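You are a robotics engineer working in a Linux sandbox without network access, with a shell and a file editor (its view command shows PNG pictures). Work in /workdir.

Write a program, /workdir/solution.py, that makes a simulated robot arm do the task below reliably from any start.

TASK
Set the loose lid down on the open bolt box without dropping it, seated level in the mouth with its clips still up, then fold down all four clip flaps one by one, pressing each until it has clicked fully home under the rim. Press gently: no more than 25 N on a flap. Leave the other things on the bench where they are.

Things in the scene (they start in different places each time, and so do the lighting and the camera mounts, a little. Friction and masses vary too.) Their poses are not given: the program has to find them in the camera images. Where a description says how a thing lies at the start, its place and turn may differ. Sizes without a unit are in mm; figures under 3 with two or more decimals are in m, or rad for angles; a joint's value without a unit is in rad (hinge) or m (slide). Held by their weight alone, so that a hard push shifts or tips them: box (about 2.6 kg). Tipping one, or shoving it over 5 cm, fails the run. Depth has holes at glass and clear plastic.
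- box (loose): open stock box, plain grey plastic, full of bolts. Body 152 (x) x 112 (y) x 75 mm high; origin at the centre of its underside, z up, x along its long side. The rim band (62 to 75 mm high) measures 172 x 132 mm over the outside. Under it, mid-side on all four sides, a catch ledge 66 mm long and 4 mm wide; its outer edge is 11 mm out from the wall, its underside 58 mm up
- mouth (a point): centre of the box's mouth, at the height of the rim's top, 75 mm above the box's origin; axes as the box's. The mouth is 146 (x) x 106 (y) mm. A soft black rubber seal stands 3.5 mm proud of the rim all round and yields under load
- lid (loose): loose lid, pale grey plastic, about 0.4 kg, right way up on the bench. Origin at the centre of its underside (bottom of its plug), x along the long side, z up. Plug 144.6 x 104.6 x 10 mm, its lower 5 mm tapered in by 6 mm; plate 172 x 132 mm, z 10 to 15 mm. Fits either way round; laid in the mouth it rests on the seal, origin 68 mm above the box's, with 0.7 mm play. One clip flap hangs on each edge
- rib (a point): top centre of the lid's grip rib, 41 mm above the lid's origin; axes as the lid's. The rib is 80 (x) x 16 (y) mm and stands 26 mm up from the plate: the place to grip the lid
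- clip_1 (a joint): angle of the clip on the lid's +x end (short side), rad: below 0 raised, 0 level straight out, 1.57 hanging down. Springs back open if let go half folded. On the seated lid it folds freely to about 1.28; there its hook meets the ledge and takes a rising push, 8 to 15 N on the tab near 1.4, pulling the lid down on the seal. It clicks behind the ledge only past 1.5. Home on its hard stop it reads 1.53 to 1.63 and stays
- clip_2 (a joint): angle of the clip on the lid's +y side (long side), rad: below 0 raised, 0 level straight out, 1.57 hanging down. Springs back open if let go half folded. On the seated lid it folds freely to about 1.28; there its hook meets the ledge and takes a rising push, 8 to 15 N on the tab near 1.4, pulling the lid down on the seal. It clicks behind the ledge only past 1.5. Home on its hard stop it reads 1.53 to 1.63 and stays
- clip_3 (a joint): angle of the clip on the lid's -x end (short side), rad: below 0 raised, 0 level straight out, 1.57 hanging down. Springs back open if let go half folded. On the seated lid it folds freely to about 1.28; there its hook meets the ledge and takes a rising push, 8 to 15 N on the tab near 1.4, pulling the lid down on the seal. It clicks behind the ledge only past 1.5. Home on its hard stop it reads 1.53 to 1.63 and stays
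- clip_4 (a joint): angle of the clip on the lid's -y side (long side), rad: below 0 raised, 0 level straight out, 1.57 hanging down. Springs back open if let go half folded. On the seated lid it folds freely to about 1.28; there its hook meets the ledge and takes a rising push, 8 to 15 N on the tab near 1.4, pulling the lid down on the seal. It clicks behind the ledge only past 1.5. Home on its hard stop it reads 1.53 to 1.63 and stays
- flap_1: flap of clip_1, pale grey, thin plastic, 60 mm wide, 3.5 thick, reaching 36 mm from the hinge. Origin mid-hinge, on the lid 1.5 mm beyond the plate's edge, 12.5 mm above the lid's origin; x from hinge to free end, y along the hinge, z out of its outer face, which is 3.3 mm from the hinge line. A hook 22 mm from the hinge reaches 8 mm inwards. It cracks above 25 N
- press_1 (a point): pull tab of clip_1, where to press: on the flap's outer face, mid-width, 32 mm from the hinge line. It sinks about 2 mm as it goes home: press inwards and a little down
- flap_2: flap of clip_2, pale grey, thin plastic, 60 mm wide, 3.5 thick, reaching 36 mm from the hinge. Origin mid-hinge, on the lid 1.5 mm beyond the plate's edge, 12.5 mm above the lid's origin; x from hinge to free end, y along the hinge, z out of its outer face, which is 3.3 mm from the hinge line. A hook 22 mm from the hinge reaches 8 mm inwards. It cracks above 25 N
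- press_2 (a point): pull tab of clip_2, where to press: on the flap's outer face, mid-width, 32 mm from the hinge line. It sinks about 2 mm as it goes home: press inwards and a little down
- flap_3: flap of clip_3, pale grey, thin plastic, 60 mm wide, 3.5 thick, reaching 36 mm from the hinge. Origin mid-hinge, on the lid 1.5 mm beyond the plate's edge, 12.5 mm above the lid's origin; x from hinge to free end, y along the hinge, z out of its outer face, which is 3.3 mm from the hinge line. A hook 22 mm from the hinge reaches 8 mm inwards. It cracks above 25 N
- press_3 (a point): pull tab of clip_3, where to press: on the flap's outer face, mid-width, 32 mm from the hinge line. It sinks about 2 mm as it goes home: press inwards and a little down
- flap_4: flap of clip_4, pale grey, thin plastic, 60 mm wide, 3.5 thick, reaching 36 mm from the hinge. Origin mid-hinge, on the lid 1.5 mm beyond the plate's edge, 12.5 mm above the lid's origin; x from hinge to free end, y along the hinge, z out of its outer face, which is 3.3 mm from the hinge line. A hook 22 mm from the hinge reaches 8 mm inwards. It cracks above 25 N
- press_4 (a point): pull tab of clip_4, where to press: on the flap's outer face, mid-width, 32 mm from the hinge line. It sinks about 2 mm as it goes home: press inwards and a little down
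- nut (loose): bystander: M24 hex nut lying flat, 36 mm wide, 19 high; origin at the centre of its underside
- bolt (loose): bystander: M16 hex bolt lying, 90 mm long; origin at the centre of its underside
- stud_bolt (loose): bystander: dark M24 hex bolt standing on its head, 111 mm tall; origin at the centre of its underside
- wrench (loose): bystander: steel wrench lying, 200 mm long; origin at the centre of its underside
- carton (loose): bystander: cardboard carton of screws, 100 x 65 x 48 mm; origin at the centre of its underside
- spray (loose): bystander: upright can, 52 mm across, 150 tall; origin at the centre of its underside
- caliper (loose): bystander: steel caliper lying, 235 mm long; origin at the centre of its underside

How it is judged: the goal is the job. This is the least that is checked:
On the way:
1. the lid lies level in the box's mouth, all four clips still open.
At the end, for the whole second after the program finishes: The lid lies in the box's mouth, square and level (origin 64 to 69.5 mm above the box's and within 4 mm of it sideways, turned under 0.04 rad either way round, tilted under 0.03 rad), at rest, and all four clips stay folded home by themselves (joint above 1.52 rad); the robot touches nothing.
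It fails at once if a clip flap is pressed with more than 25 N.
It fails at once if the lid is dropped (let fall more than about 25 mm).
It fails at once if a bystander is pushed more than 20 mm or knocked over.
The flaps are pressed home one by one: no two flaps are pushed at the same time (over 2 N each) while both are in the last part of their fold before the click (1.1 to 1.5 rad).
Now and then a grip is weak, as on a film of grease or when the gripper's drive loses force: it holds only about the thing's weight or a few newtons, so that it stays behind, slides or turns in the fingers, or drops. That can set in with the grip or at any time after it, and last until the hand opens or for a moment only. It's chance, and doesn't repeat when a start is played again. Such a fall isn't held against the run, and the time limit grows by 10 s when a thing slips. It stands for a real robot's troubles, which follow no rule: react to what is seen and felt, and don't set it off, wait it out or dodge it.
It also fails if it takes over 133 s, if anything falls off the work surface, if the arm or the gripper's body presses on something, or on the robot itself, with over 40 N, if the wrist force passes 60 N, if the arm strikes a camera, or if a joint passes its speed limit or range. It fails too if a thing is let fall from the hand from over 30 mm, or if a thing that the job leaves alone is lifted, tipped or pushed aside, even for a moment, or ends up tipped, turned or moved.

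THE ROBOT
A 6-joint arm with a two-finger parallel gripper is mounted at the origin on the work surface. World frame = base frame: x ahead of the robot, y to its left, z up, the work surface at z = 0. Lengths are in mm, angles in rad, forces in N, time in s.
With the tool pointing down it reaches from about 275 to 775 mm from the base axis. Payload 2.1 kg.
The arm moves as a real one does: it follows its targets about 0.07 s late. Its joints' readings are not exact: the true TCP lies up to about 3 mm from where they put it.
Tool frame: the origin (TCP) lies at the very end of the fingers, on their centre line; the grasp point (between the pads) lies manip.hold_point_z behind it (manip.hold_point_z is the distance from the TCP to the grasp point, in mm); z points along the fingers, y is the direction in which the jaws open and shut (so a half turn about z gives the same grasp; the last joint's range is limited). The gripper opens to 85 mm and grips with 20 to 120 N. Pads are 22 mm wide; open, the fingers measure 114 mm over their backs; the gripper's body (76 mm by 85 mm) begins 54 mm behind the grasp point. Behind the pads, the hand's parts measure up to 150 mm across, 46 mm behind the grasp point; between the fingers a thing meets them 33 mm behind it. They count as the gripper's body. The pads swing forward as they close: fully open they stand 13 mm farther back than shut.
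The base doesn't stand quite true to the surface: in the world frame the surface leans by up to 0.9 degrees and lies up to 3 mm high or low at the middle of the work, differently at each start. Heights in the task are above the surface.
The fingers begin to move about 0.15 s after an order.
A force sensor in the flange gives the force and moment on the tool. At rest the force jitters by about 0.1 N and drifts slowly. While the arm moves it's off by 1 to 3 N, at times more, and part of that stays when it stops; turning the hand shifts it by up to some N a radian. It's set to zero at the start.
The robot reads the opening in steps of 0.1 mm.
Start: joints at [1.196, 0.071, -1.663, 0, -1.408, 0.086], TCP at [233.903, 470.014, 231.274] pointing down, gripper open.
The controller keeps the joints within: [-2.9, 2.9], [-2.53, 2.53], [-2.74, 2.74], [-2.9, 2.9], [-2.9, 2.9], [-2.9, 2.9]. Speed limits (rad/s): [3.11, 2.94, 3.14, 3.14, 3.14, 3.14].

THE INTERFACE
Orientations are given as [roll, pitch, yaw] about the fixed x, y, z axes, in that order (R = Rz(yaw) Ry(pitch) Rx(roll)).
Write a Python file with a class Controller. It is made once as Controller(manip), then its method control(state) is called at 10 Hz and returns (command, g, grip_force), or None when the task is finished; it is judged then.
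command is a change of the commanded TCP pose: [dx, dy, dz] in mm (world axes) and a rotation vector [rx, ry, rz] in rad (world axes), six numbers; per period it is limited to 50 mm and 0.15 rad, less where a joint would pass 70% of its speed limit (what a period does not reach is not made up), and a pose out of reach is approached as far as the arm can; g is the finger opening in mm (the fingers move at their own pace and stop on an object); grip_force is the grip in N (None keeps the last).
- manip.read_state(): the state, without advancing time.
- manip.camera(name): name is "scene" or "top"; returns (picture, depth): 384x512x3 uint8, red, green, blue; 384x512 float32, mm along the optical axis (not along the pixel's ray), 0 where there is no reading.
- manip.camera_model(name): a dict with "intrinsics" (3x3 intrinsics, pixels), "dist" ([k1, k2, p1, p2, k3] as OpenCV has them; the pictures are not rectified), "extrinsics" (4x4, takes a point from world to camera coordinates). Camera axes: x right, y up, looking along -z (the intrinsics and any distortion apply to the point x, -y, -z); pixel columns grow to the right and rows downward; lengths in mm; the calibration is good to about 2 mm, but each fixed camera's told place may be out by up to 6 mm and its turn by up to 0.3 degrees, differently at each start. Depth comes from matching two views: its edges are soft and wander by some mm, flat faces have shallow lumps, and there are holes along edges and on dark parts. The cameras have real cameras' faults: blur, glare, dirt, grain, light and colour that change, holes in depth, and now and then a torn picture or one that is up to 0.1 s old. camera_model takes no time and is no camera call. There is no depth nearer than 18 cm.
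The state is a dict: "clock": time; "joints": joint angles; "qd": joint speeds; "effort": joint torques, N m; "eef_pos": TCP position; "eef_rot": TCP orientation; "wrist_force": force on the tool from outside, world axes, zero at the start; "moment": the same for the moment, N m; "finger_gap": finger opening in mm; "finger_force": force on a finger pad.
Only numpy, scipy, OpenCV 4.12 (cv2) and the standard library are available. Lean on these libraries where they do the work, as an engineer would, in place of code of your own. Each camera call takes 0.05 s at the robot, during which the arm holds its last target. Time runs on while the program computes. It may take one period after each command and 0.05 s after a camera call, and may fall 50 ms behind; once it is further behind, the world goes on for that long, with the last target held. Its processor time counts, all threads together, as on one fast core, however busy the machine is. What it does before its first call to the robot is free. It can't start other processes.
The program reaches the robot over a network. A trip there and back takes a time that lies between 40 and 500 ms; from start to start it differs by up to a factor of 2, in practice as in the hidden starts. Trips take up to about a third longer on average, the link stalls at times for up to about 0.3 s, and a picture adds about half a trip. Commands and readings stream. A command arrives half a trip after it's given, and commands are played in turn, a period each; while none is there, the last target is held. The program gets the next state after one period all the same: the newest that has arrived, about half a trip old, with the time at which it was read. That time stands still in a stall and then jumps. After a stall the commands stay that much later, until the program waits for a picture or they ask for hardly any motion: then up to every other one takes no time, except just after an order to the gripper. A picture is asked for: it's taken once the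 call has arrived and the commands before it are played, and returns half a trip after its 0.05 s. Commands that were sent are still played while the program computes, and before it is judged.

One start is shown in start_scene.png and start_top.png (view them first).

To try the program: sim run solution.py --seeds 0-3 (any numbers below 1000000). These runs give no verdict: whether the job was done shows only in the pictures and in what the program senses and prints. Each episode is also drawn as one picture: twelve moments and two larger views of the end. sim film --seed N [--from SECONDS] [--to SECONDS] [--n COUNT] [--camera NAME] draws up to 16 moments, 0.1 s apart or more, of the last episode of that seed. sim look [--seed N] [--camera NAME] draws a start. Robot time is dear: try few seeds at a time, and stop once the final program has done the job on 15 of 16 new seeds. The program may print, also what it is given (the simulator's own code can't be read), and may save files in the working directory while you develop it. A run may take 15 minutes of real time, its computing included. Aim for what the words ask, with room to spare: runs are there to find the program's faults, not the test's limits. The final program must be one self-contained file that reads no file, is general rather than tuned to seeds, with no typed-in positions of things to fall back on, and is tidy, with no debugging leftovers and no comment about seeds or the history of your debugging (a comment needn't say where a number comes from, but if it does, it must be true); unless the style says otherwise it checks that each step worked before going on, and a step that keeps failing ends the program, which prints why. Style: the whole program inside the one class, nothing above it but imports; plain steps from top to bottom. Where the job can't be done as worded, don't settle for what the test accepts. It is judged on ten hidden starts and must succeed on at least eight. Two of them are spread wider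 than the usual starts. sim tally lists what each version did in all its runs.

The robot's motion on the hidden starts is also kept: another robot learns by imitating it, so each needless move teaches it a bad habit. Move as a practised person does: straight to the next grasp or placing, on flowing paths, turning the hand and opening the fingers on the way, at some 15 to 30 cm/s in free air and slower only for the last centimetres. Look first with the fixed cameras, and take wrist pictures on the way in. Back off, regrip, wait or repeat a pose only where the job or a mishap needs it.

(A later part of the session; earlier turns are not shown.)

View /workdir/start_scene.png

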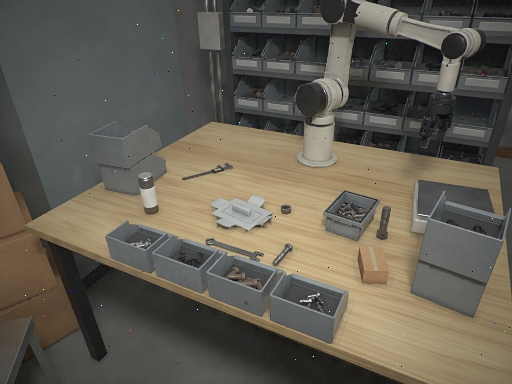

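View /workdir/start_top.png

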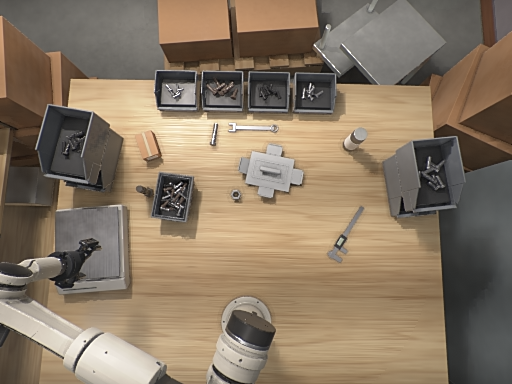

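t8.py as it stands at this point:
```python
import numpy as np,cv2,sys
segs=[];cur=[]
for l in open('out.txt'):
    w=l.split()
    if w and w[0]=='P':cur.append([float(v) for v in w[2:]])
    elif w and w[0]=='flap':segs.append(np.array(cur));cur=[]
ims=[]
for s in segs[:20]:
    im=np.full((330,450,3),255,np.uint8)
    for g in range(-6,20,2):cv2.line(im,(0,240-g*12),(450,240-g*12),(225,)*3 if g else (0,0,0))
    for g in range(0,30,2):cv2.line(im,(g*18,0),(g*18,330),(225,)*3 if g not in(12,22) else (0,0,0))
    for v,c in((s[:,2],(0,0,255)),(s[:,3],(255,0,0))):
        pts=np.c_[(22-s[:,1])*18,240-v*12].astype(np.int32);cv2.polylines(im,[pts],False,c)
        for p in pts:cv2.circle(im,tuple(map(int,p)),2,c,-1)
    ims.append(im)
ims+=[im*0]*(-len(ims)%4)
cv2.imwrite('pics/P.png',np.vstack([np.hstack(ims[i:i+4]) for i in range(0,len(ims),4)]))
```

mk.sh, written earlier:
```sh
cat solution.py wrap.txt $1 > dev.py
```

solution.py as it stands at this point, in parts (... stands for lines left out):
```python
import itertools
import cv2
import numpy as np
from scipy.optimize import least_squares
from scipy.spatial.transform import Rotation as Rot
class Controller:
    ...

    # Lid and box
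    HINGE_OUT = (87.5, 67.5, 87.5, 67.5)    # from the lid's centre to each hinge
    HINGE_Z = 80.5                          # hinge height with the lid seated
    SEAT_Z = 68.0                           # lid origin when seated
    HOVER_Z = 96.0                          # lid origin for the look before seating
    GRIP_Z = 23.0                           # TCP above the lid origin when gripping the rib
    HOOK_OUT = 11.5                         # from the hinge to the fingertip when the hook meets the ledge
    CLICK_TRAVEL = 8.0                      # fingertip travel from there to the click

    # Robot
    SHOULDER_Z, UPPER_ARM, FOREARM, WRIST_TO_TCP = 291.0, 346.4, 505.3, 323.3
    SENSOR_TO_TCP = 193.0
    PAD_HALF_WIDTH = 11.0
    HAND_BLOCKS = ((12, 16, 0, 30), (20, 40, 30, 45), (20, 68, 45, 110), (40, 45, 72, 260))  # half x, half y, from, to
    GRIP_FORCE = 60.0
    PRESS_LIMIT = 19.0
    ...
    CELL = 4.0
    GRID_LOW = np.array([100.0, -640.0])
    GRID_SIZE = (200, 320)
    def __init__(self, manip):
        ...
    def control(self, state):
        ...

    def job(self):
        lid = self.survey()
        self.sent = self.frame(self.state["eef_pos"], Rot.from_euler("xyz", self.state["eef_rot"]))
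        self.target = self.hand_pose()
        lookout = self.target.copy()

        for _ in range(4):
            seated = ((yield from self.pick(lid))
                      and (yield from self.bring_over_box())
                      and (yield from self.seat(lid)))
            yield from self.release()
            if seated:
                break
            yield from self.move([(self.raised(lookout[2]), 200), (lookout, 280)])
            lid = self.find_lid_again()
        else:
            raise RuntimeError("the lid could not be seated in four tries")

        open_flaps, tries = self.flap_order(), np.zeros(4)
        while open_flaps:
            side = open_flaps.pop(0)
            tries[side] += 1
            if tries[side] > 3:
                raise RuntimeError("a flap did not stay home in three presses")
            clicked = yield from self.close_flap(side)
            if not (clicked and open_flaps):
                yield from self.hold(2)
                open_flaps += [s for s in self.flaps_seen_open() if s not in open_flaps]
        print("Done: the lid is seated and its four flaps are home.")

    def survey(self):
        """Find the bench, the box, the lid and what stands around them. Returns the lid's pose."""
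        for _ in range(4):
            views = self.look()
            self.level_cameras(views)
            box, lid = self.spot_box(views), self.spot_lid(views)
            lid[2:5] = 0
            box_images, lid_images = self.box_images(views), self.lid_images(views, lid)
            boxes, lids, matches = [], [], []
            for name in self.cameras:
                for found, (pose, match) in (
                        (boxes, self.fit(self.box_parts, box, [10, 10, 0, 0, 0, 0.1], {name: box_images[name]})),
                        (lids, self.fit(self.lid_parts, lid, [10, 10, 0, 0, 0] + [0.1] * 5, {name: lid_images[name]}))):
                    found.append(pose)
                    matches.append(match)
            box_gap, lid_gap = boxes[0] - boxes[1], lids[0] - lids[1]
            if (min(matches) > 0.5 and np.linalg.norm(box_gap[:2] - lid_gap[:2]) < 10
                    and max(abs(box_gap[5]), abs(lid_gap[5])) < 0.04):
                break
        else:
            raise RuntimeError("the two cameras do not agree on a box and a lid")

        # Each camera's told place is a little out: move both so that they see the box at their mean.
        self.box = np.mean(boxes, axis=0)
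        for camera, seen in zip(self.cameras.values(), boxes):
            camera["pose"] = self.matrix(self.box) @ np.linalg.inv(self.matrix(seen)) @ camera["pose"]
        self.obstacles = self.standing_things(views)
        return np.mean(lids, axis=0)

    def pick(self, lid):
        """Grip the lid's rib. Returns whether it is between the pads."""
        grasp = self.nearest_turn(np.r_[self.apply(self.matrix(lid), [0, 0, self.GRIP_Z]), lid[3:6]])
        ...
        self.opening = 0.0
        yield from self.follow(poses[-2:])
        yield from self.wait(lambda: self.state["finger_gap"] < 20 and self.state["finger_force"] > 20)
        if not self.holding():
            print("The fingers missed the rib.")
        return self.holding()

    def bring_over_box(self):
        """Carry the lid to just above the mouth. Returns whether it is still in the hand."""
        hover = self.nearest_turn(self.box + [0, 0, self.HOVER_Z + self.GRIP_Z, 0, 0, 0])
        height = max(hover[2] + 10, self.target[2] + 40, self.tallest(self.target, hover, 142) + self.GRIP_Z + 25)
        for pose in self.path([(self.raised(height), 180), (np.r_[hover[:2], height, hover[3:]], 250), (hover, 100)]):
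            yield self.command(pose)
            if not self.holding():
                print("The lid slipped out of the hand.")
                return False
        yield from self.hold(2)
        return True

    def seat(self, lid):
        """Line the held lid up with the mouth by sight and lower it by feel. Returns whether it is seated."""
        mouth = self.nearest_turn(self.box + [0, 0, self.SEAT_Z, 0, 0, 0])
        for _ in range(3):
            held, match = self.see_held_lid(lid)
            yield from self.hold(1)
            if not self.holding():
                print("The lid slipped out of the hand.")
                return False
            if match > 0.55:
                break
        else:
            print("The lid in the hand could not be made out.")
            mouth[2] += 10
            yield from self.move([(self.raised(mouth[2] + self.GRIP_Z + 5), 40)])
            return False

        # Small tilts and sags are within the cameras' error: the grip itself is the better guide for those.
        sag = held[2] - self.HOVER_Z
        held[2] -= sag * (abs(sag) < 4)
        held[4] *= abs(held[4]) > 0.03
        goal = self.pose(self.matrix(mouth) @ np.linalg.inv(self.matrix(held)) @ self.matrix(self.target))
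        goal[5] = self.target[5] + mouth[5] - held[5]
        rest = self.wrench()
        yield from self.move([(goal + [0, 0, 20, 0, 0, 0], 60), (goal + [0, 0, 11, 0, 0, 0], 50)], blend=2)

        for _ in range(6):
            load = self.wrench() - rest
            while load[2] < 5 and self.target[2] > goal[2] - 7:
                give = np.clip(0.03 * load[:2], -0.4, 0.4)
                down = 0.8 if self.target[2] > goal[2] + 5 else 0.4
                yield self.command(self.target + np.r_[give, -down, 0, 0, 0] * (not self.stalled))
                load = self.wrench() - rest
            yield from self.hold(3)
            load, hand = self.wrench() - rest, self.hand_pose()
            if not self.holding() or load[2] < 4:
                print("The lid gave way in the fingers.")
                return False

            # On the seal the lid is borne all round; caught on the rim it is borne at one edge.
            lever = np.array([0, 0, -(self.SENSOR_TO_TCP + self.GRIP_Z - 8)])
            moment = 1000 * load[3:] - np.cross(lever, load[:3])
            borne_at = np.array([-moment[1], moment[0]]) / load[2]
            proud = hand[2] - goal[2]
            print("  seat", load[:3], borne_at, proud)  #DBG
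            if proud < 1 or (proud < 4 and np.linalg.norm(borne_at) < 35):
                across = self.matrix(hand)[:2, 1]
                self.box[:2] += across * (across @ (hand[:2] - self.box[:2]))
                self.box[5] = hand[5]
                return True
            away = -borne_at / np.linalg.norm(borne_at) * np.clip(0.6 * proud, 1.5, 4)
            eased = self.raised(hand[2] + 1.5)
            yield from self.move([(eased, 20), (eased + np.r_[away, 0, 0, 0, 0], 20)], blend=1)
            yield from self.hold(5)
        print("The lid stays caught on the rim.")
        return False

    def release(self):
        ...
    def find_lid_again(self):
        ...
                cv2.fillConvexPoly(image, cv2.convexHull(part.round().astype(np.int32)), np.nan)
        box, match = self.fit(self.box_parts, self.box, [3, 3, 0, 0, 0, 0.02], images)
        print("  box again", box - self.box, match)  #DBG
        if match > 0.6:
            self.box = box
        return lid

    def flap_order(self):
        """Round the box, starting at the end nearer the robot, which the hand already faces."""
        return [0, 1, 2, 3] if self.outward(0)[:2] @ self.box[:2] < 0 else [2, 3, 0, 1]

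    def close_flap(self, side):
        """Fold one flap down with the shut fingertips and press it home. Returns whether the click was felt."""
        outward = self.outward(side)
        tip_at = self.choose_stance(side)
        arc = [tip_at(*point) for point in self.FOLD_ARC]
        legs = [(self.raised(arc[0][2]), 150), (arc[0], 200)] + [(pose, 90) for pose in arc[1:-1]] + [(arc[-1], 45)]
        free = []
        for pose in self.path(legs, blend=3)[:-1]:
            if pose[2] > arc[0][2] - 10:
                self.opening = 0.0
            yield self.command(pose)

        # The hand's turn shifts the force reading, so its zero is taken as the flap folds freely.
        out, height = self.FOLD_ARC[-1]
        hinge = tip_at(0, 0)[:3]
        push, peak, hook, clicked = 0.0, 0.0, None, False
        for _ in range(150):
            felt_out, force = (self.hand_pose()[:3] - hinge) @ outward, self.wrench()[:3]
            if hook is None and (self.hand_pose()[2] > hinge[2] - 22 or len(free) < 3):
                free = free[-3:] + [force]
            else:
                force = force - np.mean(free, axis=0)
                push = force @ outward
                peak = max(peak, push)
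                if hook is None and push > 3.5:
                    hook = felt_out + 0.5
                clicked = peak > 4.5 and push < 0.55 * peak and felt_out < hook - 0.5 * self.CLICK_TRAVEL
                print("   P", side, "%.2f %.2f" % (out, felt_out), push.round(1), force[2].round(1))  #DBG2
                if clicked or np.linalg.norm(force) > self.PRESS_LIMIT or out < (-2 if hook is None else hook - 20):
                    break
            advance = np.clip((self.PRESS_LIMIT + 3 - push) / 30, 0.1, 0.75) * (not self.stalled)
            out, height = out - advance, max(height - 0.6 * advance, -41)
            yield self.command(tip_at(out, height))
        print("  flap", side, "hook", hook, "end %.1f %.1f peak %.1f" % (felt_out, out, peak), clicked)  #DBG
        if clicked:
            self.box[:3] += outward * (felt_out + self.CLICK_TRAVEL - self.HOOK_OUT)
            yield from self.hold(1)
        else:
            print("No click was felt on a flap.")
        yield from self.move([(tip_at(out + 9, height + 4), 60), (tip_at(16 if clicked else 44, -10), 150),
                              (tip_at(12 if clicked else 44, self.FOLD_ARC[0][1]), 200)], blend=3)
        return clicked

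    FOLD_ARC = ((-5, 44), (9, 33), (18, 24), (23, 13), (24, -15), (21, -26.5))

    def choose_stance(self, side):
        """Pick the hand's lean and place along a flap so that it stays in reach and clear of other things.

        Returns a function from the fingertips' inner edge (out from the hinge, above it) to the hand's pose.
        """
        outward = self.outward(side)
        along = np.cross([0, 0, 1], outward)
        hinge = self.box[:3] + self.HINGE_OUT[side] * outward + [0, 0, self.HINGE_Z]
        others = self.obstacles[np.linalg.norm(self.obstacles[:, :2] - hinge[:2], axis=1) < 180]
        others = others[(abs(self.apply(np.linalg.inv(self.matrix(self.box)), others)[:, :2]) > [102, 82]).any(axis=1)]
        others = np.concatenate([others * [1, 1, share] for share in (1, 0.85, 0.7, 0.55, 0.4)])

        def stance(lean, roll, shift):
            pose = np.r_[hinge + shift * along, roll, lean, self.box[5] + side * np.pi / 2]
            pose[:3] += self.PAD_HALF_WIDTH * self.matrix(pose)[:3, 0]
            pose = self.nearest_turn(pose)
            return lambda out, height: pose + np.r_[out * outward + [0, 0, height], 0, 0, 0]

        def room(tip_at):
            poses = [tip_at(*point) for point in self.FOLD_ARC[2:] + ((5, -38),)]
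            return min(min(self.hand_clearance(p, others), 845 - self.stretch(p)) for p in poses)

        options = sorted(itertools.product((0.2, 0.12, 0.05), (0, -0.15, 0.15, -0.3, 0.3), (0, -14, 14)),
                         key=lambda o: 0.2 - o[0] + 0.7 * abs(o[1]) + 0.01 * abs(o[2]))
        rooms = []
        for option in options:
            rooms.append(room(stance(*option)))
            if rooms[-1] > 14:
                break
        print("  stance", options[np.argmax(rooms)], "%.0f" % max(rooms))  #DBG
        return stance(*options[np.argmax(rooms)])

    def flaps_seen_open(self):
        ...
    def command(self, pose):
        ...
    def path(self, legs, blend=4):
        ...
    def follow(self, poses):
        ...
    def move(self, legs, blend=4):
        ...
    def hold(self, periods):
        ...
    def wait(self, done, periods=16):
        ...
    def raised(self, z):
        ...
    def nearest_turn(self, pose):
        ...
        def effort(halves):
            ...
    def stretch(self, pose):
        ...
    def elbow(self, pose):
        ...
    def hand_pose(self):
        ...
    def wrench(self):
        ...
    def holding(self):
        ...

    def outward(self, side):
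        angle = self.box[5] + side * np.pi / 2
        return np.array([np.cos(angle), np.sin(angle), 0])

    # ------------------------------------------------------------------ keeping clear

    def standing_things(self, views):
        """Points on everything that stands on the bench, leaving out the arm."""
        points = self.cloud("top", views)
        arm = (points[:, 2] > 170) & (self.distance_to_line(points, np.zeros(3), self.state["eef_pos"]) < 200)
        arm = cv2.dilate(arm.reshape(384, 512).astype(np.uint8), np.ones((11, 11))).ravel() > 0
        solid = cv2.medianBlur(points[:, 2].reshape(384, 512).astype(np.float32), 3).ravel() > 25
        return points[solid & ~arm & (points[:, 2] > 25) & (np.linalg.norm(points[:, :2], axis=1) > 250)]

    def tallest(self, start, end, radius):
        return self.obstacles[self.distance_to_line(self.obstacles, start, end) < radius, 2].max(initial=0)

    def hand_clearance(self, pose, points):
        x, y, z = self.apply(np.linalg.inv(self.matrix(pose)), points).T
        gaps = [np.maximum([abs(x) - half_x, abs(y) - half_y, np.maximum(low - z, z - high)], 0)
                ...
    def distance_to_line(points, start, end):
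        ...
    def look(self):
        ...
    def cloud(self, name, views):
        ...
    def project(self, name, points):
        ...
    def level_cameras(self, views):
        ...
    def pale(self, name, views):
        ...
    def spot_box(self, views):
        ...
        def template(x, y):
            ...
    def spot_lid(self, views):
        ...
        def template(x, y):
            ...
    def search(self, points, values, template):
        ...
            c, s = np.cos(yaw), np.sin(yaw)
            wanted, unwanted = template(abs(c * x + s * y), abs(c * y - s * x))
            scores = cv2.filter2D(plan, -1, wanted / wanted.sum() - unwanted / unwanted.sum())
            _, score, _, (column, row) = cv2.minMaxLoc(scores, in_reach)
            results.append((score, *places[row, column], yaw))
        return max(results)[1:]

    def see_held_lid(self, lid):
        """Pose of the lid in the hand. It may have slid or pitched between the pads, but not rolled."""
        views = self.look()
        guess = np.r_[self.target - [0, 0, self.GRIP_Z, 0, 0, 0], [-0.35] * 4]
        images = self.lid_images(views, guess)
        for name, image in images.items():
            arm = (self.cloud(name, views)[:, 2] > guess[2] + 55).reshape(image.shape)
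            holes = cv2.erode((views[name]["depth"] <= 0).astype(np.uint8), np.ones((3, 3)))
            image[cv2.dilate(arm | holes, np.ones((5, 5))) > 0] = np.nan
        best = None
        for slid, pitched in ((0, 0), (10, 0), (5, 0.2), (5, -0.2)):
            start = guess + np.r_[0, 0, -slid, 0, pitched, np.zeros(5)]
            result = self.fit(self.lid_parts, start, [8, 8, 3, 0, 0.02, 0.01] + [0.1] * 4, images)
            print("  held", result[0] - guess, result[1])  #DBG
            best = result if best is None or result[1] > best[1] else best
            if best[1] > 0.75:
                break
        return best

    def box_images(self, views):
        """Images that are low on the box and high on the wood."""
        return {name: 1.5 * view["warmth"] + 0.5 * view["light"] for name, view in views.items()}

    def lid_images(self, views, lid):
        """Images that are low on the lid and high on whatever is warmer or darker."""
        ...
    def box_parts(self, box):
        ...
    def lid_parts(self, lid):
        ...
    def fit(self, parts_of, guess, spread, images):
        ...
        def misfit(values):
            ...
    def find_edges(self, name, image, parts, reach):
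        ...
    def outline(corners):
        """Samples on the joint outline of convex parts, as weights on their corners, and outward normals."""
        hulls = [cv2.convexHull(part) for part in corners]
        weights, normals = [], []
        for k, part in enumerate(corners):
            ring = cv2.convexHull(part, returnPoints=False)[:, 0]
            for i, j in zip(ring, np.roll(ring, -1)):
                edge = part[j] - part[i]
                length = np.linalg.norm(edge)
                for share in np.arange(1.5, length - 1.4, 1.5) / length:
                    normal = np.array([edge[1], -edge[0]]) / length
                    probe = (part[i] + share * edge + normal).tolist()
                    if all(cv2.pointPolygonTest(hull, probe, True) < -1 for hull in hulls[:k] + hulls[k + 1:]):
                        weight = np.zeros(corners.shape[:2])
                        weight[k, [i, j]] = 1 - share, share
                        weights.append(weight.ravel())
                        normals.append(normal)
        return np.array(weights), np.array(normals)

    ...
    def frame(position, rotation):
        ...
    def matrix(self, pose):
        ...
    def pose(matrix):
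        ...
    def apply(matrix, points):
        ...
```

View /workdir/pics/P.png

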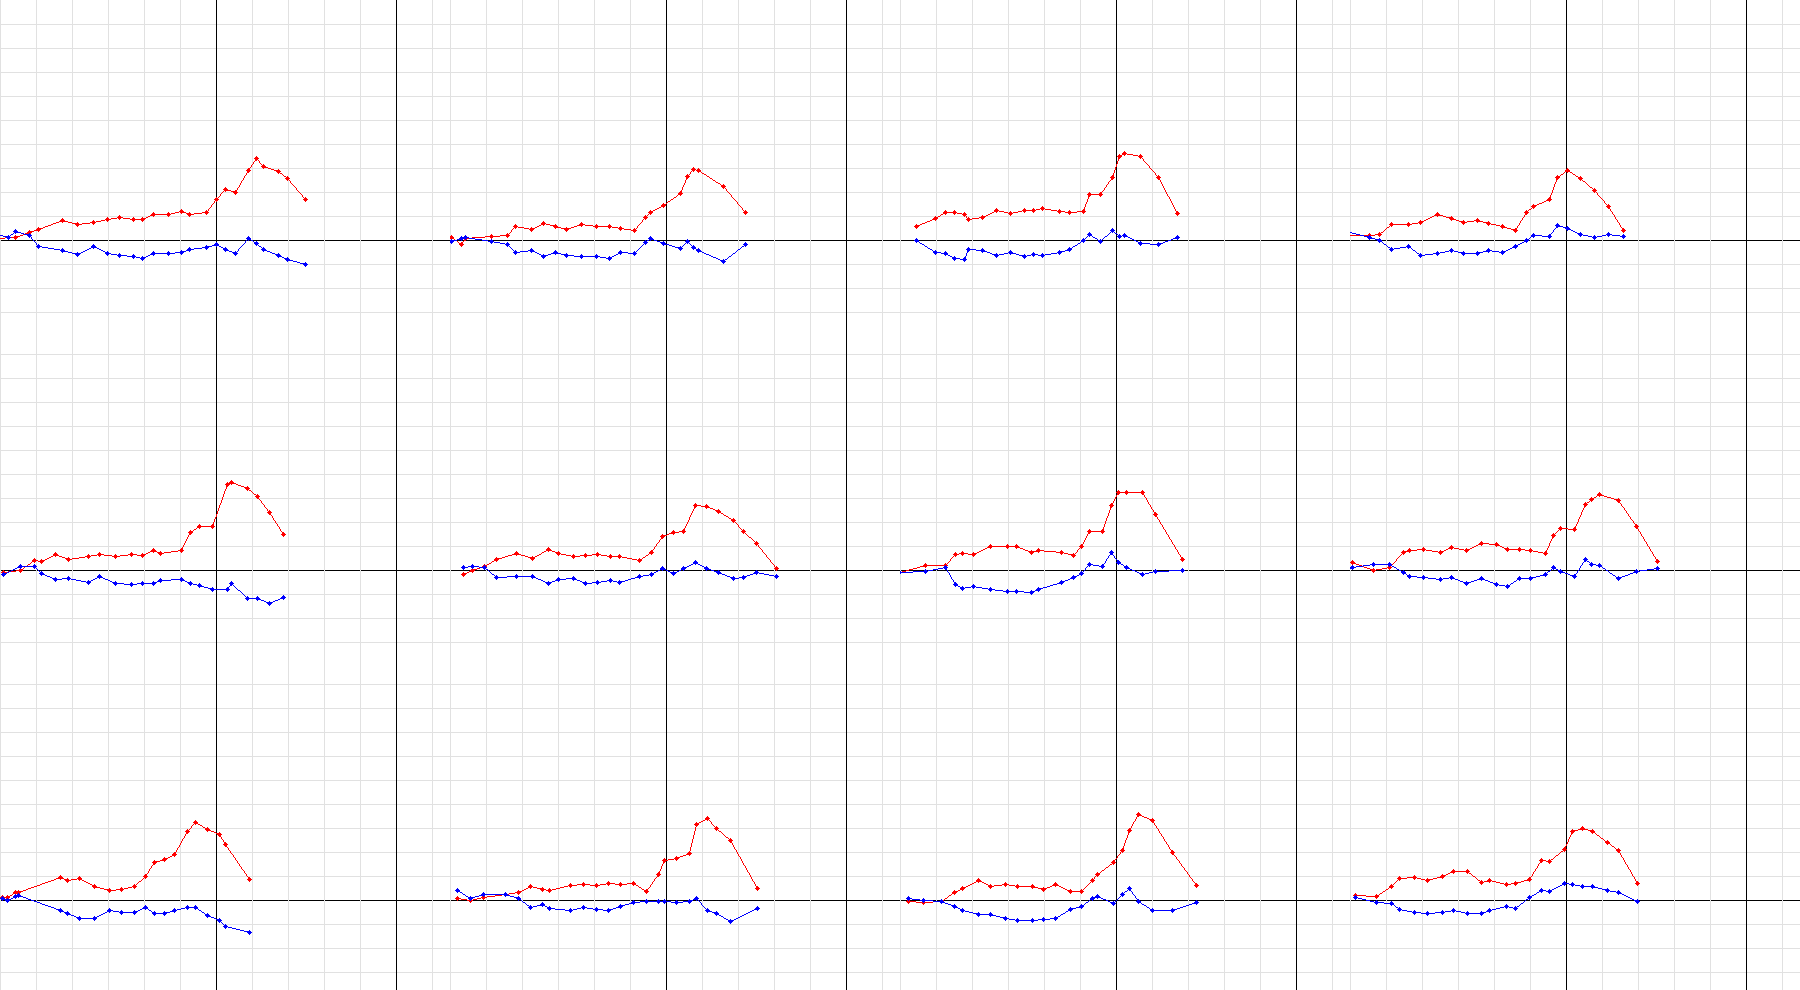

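```bash
cd /workdir; python3 - <<'E'
s=open('solution.py').read()
def rep(a,b):
    global s
    assert s.count(a)==1,a
    s=s.replace(a,b)
def between(a,b,new):
    global s
    i=s.index(a);j=s.index(b,i)
    s=s[:i]+new+s[j:]
rep("""    HOOK_OUT = 11.5                         # from the hinge to the fingertip when the hook meets the ledge
    CLICK_TRAVEL = 8.0                      # fingertip travel from there to the click
""","""    CLICK_OUT = 5.5                         # from the hinge to the fingertips as a flap clicks

    # The fingertips' way while a flap folds freely, as (out from the hinge, above it). It starts along
    # the circle of a raised flap's free end, so that friction cannot jam the flap.
    FOLD_ARC = ((-5, 44), (9, 33), (18, 24), (23, 13), (24, -15), (21, -26.5))
""")
rep("""    FOLD_ARC = ((-5, 44), (9, 33), (18, 24), (23, 13), (24, -15), (21, -26.5))

    def choose""","    def choose")
between("        lookout = self.target.copy()\n","    def survey(",'''
        for _ in range(4):
            seated = (yield from self.pick(lid)) and (yield from self.carry()) and (yield from self.seat())
            let_go_at = self.hand_pose()
            yield from self.release()
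            if seated:
                break
            if self.stayed_behind(lid, let_go_at):
                lid[:2] = let_go_at[:2] if self.lifted else lid[:2]
            else:
                lid = yield from self.find_lid_again(let_go_at)
        else:
            raise RuntimeError("the lid could not be seated in four tries")

        to_close, tries = self.flap_order(), np.zeros(4)
        way_out = [(self.raised(self.HINGE_Z + self.FOLD_ARC[0][1]), 150)]
        while to_close:
            side = to_close.pop(0)
            tries[side] += 1
            if tries[side] > 3:
                raise RuntimeError("a flap did not stay home in three presses")
            tip_at = self.choose_stance(side)
            yield from self.fold_flap(tip_at, way_out)
            home, way_out = yield from self.press_flap(side, tip_at)
            if not (home and to_close):
                yield from self.move(way_out)
                way_out = []
                to_close = [s for s in self.flaps_seen_open() if s not in to_close] + to_close
        print("Done: the lid is seated and its four flaps are home.")

''')
rep("""            if self.stayed_behind(lid, let_go_at):
                lid[:2] = let_go_at[:2] if self.lifted else lid[:2]
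            else:
""","""            if not self.stayed_behind(lid, let_go_at):
""")
rep("        self.obstacles = self.standing_things(views)\n        return np.mean(lids, axis=0)\n","""        lid = np.mean(lids, axis=0)
        self.map_obstacles(views, lid)
        return lid
""")
rep("def bring_over_box","def carry")
rep("def seat(self, lid):","def seat(self):")
rep("self.see_held_lid(lid)","self.see_held_lid()")
rep("def see_held_lid(self, lid)","def see_held_lid(self)")
between("        for _ in range(6):\n            load","    def flap_order",'''        for attempt in range(6):
            load = yield from self.lower_until_borne(goal[2], rest)
            hand = self.hand_pose()
            if not self.holding() or load[2] < 4:
                print("The lid gave way in the fingers.")
                return False

            # On the seal the lid is borne all round; caught on the rim it is borne at one edge.
            lever = np.array([0, 0, -(self.SENSOR_TO_TCP + self.GRIP_Z - 8)])
            moment = 1000 * load[3:] - np.cross(lever, load[:3])
            borne_at = np.array([-moment[1], moment[0]]) / load[2]
            proud = hand[2] - goal[2]
            print("  seat", load[:3], borne_at, proud)  #DBG
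            if proud < (4 if np.linalg.norm(borne_at) < 35 else min(attempt - 1, 2)):
                across = self.matrix(hand)[:2, 1]
                self.box[:2] += across * (across @ (hand[:2] - self.box[:2]))
                self.box[5] = hand[5]
                return True
            away = -borne_at / np.linalg.norm(borne_at) * np.clip(0.6 * proud, 1.2, 4)
            eased = self.raised(hand[2] + 1.5)
            yield from self.move([(eased, 20), (eased + np.r_[away, 0, 0, 0, 0], 20)], blend=1)
            yield from self.wait(lambda: self.wrench()[2] - rest[2] < 3)
        print("The lid stays caught on the rim.")
        return False

    def lower_until_borne(self, seat_z, rest):
        """Lower the lid, giving way sideways, until the box bears it. Returns the load on the hand."""
        settling = 0
        while settling < 4:
            load = self.wrench() - rest
            if settling or load[2] > 5 or self.target[2] < seat_z - 7:
                settling += not self.stalled
            down = 0 if settling else 0.8 if self.target[2] > seat_z + 5 else 0.4
            step = np.r_[np.clip(0.03 * load[:2], -0.4, 0.4), -down, 0, 0, 0]
            yield self.command(self.target + step * (not self.stalled))
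        return self.wrench() - rest

    def release(self):
        self.opening = 34.0
        yield from self.wait(lambda: self.state["finger_gap"] > 22)
        if self.state["finger_gap"] < 22:
            raise RuntimeError("the fingers did not open")

    def stayed_behind(self, lid, hand):
        """Whether the fingers slid off the rib just as they began to lift the lid from the bench."""
        return lid[2] == 0 and np.linalg.norm(hand[:2] - lid[:2]) < 5 and 10 < hand[2] - self.GRIP_Z < 45

    def find_lid_again(self, lost_at):
        """Swing the arm out of the view, then find the lid however it lies, and the box if it has shifted."""
        bearing = np.arctan2(lost_at[1], lost_at[0])
        bearing -= np.copysign(0.7, bearing)
        aside = self.nearest_turn(np.r_[400 * np.cos(bearing), 400 * np.sin(bearing), 210, 0, 0, self.target[5]])
        yield from self.move([(self.raised(max(self.target[2], 170)), 200), (aside, 280)])
        for _ in range(4):
            yield from self.hold(1)
            views = self.look()
            lid = self.spot_lid(views)
            images = self.hide_above(self.lid_images(views, lid), views, 170)
            lid, match = self.fit(self.lid_parts, lid, [10, 10, 4, 0.04, 0.04] + [0.1] * 5, images)
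            print("  again", lid, match)  #DBG
            if match > 0.5:
                break
        else:
            raise RuntimeError("the lid cannot be found again")
        if self.matrix(lid)[2, 2] < 0.6:
            raise RuntimeError("the lid stands too steeply to be gripped by its rib")
        if lid[2] < 6 and max(abs(lid[3:5])) < 0.04:
            lid[2:5] = 0

        images = self.hide_above(self.box_images(views), views, 170)
        for name, image in images.items():
            image[self.covered(name, self.lid_parts(lid), 1)] = np.nan
        box, match = self.fit(self.box_parts, self.box, [3, 3, 0, 0, 0, 0.02], images)
        print("  box again", box - self.box, match)  #DBG
        if match > 0.6:
            self.box = box
        return lid

''')
between("    def close_flap(","    def choose_stance",'''    def fold_flap(self, tip_at, way_out):
        """Leave the last place, shutting the fingers on the way, and fold a flap nearly down to the ledge."""
        arc = [tip_at(*point) for point in self.FOLD_ARC]
        legs = way_out + [(arc[0], 200)] + [(pose, 90) for pose in arc[1:-1]] + [(arc[-1], 45)]
        for pose in self.path(legs, blend=3)[:-1]:
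            if pose[2] > arc[0][2] - 10:
                self.opening = 0.0
            yield self.command(pose)

    def press_flap(self, side, tip_at):
        """Press a folded flap inwards and a little down, through its click and on to its stop.

        Returns whether both were felt, and the legs that lead back up from the flap.
        """
        outward, hinge = self.outward(side), tip_at(0, 0)[:3]
        out, height = self.FOLD_ARC[-1]
        free, push, peak, least = [], 0.0, 0.0, np.inf
        click, home = None, False
        for _ in range(150):
            tip = self.hand_pose()[:3] - hinge
            if len(free) < 3 or tip[2] > -22:
                # Turning the hand shifts the force reading, so its zero is taken while the flap folds freely.
                free = free[-3:] + [self.wrench()[:3]]
            else:
                force = self.wrench()[:3] - np.mean(free, axis=0)
                push = force @ outward
                peak = max(peak, push)
                if click is None and peak > 4 and push < 0.55 * peak:
                    click = tip @ outward
                if click is not None:
                    least = min(least, push)
                    home = push > least + 2
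                print("   P", side, "%.2f %.2f" % (out, tip @ outward), push.round(1), force[2].round(1))  #DBG2
                if home or np.linalg.norm(force) > self.PRESS_LIMIT or out < -12:
                    break
            advance = np.clip((self.PRESS_LIMIT + 3 - push) / 30, 0.1, 0.75 if click is None else 0.25)
            advance *= not self.stalled
            out -= advance
            if click is None:
                height = max(height - advance * (0.85 if peak > 3.5 else 0.6), -44)
            yield self.command(tip_at(out, height))
        print("  flap", side, "click", click, "end %.1f %.1f peak %.1f" % (tip @ outward, out, peak), home)  #DBG
        if home:
            self.box[:3] += outward * (click - self.CLICK_OUT)
        else:
            print("A flap was not felt to click home.")
        return home, [(tip_at(out + 9, height + 4), 60), (tip_at(18, -10), 150), (tip_at(14, self.FOLD_ARC[0][1]), 200)]

''')
between("        others = self.obstacles[","        others = np.concatenate","""        others = self.bystanders[np.linalg.norm(self.bystanders[:, :2] - hinge[:2], axis=1) < 180]
""")
between("    def standing_things","    def tallest",'''    def map_obstacles(self, views, lid):
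        """Points on all that stands on the bench, without the arm; and those without the box and lid too."""
        points = self.cloud("top", views)
        height = points[:, 2].reshape(384, 512).astype(np.float32)
        near_arm = self.distance_to_line(points, np.zeros(3), self.state["eef_pos"]).reshape(height.shape) < 200
        arm = cv2.dilate((near_arm & (height > 170)).astype(np.uint8), np.ones((11, 11))) > 0
        standing = (np.minimum(height, cv2.medianBlur(height, 3)) > 25) & ~arm
        work = self.covered("top", self.box_parts(self.box), 3) | self.covered("top", self.lid_parts(lid), 3)
        self.obstacles = points[standing.ravel() & (np.linalg.norm(points[:, :2], axis=1) > 250)]
        self.bystanders = points[(standing & ~work).ravel()]

''')
rep("""        images = self.lid_images(views, guess)
        for name, image in images.items():
            arm = (self.cloud(name, views)[:, 2] > guess[2] + 55).reshape(image.shape)
            holes = cv2.erode((views[name]["depth"] <= 0).astype(np.uint8), np.ones((3, 3)))
            image[cv2.dilate(arm | holes, np.ones((5, 5))) > 0] = np.nan
""","""        images = self.hide_above(self.lid_images(views, guess), views, guess[2] + 55)
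""")
rep("    def box_images(",'''    def hide_above(self, images, views, height):
        """Blank out the arm: whatever is above a height, or too dark to give depth."""
        for name, image in images.items():
            high = (self.cloud(name, views)[:, 2] > height).reshape(image.shape)
            holes = cv2.erode((views[name]["depth"] <= 0).astype(np.uint8), np.ones((3, 3)))
            image[cv2.dilate(high | holes, np.ones((5, 5))) > 0] = np.nan
        return images

    def covered(self, name, parts, margin):
        """Mask of the pixels within a margin of the parts."""
        mask = np.zeros((384, 512), np.uint8)
        for corners in self.project(name, parts):
            cv2.fillConvexPoly(mask, cv2.convexHull(corners.round().astype(np.int32)), 1)
        return cv2.dilate(mask, np.ones((2 * margin + 1,) * 2)) > 0

    def box_images(''')
rep("""        return np.array(weights), np.array(normals)""","""        return np.array(weights), np.array(normals)""")
open('solution.py','w').write(s)
E
cat > inj1.txt <<'E'
    def press_flap(s, side, tip_at):
        home, way = yield from _Base.press_flap(s, side, tip_at)
        yield from s.move(way); s.rec.append(('box', s.box.copy(), side)); s.flaps_seen_open()
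        return home, []
    def see_held_lid(s):
        h, m = _Base.see_held_lid(s)
        k = int(s.name[5:13], 16) % 3
        e = [[3.5, 1], [-2, 6.5], [-9, -3]][k]; print('INJECT', e)
        h[:2] += e
        return h, m
E
sh mk.sh inj1.txt; sim run dev.py --seeds 4-7 > out.txt; grep -v '   P' out.txt; python3 t8.py
```

View /workdir/pics/P.png

```text
seed 4: ran (53.68 s, 0.28 s of it while the program computed)
  peaks (forces smoothed over 0.04 s; joint_speed as a share of its limit): {'wrist_N': 13.2, 'joint_speed': 0.59}
  printed:
    log logs/001e9d05.pkl
      held [-2.154 -0.13   0.997  0.    -0.003 -0.012  0.083  0.011  0.209  0.383] 0.9056603773584906
    INJECT [3.5, 1]
      seat [ 6.452 -2.5   11.552] [-60.76   22.129] 3.9041857593648217
      seat [ 1.873  8.456 13.583] [-27.719 -47.31 ] 2.414074350391431
      seat [-2.375 -2.576  5.942] [12.206  7.697] 0.30015319725562506
      stance (0.2, 0, 0) 97
      flap 2 click 4.135189103638355 end -0.6 -2.0 peak 5.8 True
      open [np.int64(119), np.int64(110), np.int64(0), np.int64(60)]
      stance (0.2, 0, 0) 100
      flap 3 click 6.418121923149804 end 3.3 1.8 peak 5.5 True
      open [np.int64(83), np.int64(53), np.int64(0), np.int64(0)]
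      stance (0.2, 0, 0) 94
      flap 0 click 7.092498567201098 end 3.3 1.6 peak 6.0 True
      open [np.int64(2), np.int64(41), np.int64(0), np.int64(0)]
      stance (0.2, 0, 0) 51
      flap 1 click 5.617865053673327 end 2.0 0.2 peak 5.6 True
      open [np.int64(0), np.int64(2), np.int64(0), np.int64(0)]
      open [np.int64(0), np.int64(1), np.int64(0), np.int64(0)]
    Done: the lid is seated and its four flaps are home.
seed 5: ran (79.71 s, 0.56 s of it while the program computed)
  peaks (forces smoothed over 0.04 s; joint_speed as a share of its limit): {'wrist_N': 15.97, 'joint_speed': 0.4}
  printed:
    log logs/002954eb.pkl
    The lid slipped out of the hand.
      held [ 5.157 -0.765  0.593  0.     0.005  0.008  0.032  0.171 -0.009  0.167] 0.75
      held [ 1.731 -2.193 -0.872  0.     0.035  0.008  2.269  0.118  0.166  0.067] 0.609375
      held [ 2.111  0.07   3.875  0.     0.098 -0.002  0.211  0.208 -0.166  0.14 ] 0.8166666666666667
    INJECT [3.5, 1]
      seat [ 3.576  4.365 13.441] [-52.212  -9.512] 8.924363142259125
      seat [ 0.598  6.221 11.047] [-48.885  19.81 ] 4.599723465265711
      seat [0.464 5.094 5.416] [-60.051  23.856] 6.036612850545794
      seat [ 0.695  6.712 10.82 ] [-54.048  12.01 ] 5.04756378273872
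      seat [-3.312  1.089 16.072] [-10.11   11.448] 5.016452346292894
      seat [-1.158  5.225  6.156] [-50.973  17.943] 6.247732449543108
    The lid stays caught on the rim.
      again [ 583.435 -186.953   73.868   -0.01    -0.071   -0.188    0.036   -0.163   -0.308   -0.363] 0.8733624454148472
      box again [-0.131 -0.81   0.     0.     0.    -0.002] 0.8936170212765957
      held [ 0.394 -0.59  -4.86   0.    -0.005  0.009  0.397  0.217  0.01   0.221] 0.7727272727272727
    INJECT [3.5, 1]
      seat [ 4.218  3.596 14.829] [-13.219 -14.014] 4.91177676097189
      seat [ 4.762  2.862 15.173] [-18.203 -10.341] 2.729741446498906
      stance (0.2, 0, 0) 100
      flap 2 click 4.8349779116227465 end 2.9 1.1 peak 5.9 True
      open [np.int64(46), np.int64(102), np.int64(0), np.int64(144)]
      stance (0.2, 0, 0) 43
      flap 3 click 4.633488503904581 end 1.6 0.1 peak 5.3 True
      open [np.int64(44), np.int64(90), np.int64(0), np.int64(0)]
      stance (0.2, 0, 0) 45
      flap 0 click 3.894052845683466 end 0.4 -1.4 peak 5.8 True
      open [np.int64(2), np.int64(35), np.int64(0), np.int64(0)]
      stance (0.2, 0, 0) 100
      flap 1 click 5.335250490893622 end 1.9 0.2 peak 4.6 True
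      open [np.int64(0), np.int64(0), np.int64(0), np.int64(0)]
      open [np.int64(0), np.int64(0), np.int64(0), np.int64(0)]
    Done: the lid is seated and its four flaps are home.
seed 6: ran (52.39 s, 0.3 s of it while the program computed)
  peaks (forces smoothed over 0.04 s; joint_speed as a share of its limit): {'wrist_N': 11.96, 'joint_speed': 0.56}
  printed:
    log logs/004185e4.pkl
      held [-0.8    1.441  1.902  0.    -0.02   0.002 -0.145 -0.007  0.069 -0.097] 0.6833333333333333
      held [ 0.324  0.645  0.783  0.    -0.014 -0.004 -0.129 -0.206  0.392 -0.153] 0.875
    INJECT [3.5, 1]
      seat [ 5.856  1.262 12.953] [-43.361  -1.653] 3.3798249187446316
      seat [ 0.316  8.187 11.617] [ -8.353 -45.8  ] 1.7827278455686866
      seat [-1.906 -0.122 13.689] [-5.465  2.339] -0.7041550770627509
      stance (0.2, 0, 0) 100
      flap 2 click 7.887512989546127 end 5.8 4.7 peak 5.5 True
      open [np.int64(150), np.int64(119), np.int64(0), np.int64(128)]
      stance (0.2, 0, 0) 100
      flap 3 click 6.918720731876542 end 3.3 1.8 peak 6.5 True
      open [np.int64(45), np.int64(125), np.int64(0), np.int64(1)]
      stance (0.12, 0, 0) 16
      flap 0 click 4.665267944667986 end 0.9 -0.5 peak 5.5 True
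      open [np.int64(8), np.int64(42), np.int64(0), np.int64(0)]
      stance (0.2, 0, 0) 35
      flap 1 click 5.667255802190805 end 2.4 0.8 peak 4.8 True
      open [np.int64(0), np.int64(0), np.int64(0), np.int64(0)]
      open [np.int64(0), np.int64(1), np.int64(0), np.int64(0)]
    Done: the lid is seated and its four flaps are home.
seed 7: ran (95.63 s, 0.62 s of it while the program computed)
  peaks (forces smoothed over 0.04 s; joint_speed as a share of its limit): {'wrist_N': 31.07, 'joint_speed': 0.52}
  printed:
    log logs/00274f25.pkl
      held [-0.447  5.243 -3.454  0.     0.048 -0.     0.032  0.051  0.009  0.048] 0.8235294117647058
    INJECT [-9, -3]
      seat [-9.305 -1.898 22.534] [12.52  11.797] 10.26645857761774
      seat [-11.496   5.484  27.497] [19.18   1.193] 7.436620923350588
      seat [ 0.595  6.238 13.403] [-38.518   9.386] 5.1701134847026395
      seat [-7.183  3.034 13.498] [0.905 4.472] 6.557302992748959
      seat [-4.754  9.05  18.927] [ 1.553 -2.312] 6.655835790814152
      seat [ 0.611 -3.876 11.791] [-46.553  26.574] 5.362780942931792
    The lid stays caught on the rim.
      again [ 559.936 -248.945   69.567   -0.005    0.042   -0.217   -0.31    -0.332   -0.27    -0.318] 0.9481865284974094
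      box again [ 0.425 -0.416  0.     0.     0.    -0.002] 1.0
      held [ 2.517  5.109 -3.967  0.    -0.002 -0.002  0.038  0.004  0.045 -0.008] 0.8260869565217391
    INJECT [-9, -3]
      seat [-9.122 -1.921 17.798] [17.746 12.881] 10.295916520518503
      seat [-11.182   6.301  28.542] [13.712  0.327] 7.05901562054693
      seat [ 1.844  4.892 10.964] [-48.599   5.824] 5.523284812013088
      seat [-5.638 -1.081  8.433] [-4.177 15.854] 7.012846830571405
      seat [-10.183   9.859  22.206] [11.795 -5.32 ] 7.112985657618609
      seat [ 4.483 -0.646 11.602] [-48.286  19.941] 5.457959926990142
    The lid stays caught on the rim.
      again [ 560.521 -248.902   69.512   -0.011    0.031   -0.22    -0.272   -0.353   -0.254   -0.324] 0.9487179487179487
      box again [ 0.517  0.178  0.     0.     0.    -0.001] 1.0
      held [ 3.569  5.589 -2.795  0.    -0.009 -0.     0.053 -0.05   0.038  0.047] 0.9016393442622951
    INJECT [-9, -3]
      seat [-10.379   0.381  13.584] [34.704  0.654] 6.104905029733516
      seat [-4.08   2.664 17.111] [-6.523 -0.842] 2.7149142321156603
      stance (0.2, 0, 0) 100
      flap 2 click 3.562709949197677 end -0.4 -1.6 peak 4.7 True
      open [np.int64(96), np.int64(103), np.int64(0), np.int64(125)]
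      stance (0.2, 0, 0) 24
      flap 3 click 6.327069951230592 end 3.0 1.8 peak 5.6 True
      open [np.int64(96), np.int64(112), np.int64(0), np.int64(0)]
      stance (0.2, 0, 0) 14
      flap 0 click 5.894976729864999 end 2.0 0.5 peak 5.9 True
      open [np.int64(0), np.int64(35), np.int64(0), np.int64(0)]
      stance (0.2, 0, 0) 100
      flap 1 click 5.884463820224488 end 2.0 0.8 peak 4.4 True
      open [np.int64(0), np.int64(3), np.int64(0), np.int64(0)]
      open [np.int64(0), np.int64(2), np.int64(0), np.int64(0)]
    Done: the lid is seated and its four flaps are home.
seed 4 drawn, picture: /workdir/pics/film_16_4.png
seed 5 drawn, picture: /workdir/pics/film_16_5.png
seed 6 drawn, picture: /workdir/pics/film_16_6.png
seed 7 drawn, picture: /workdir/pics/film_16_7.png
4 run
```

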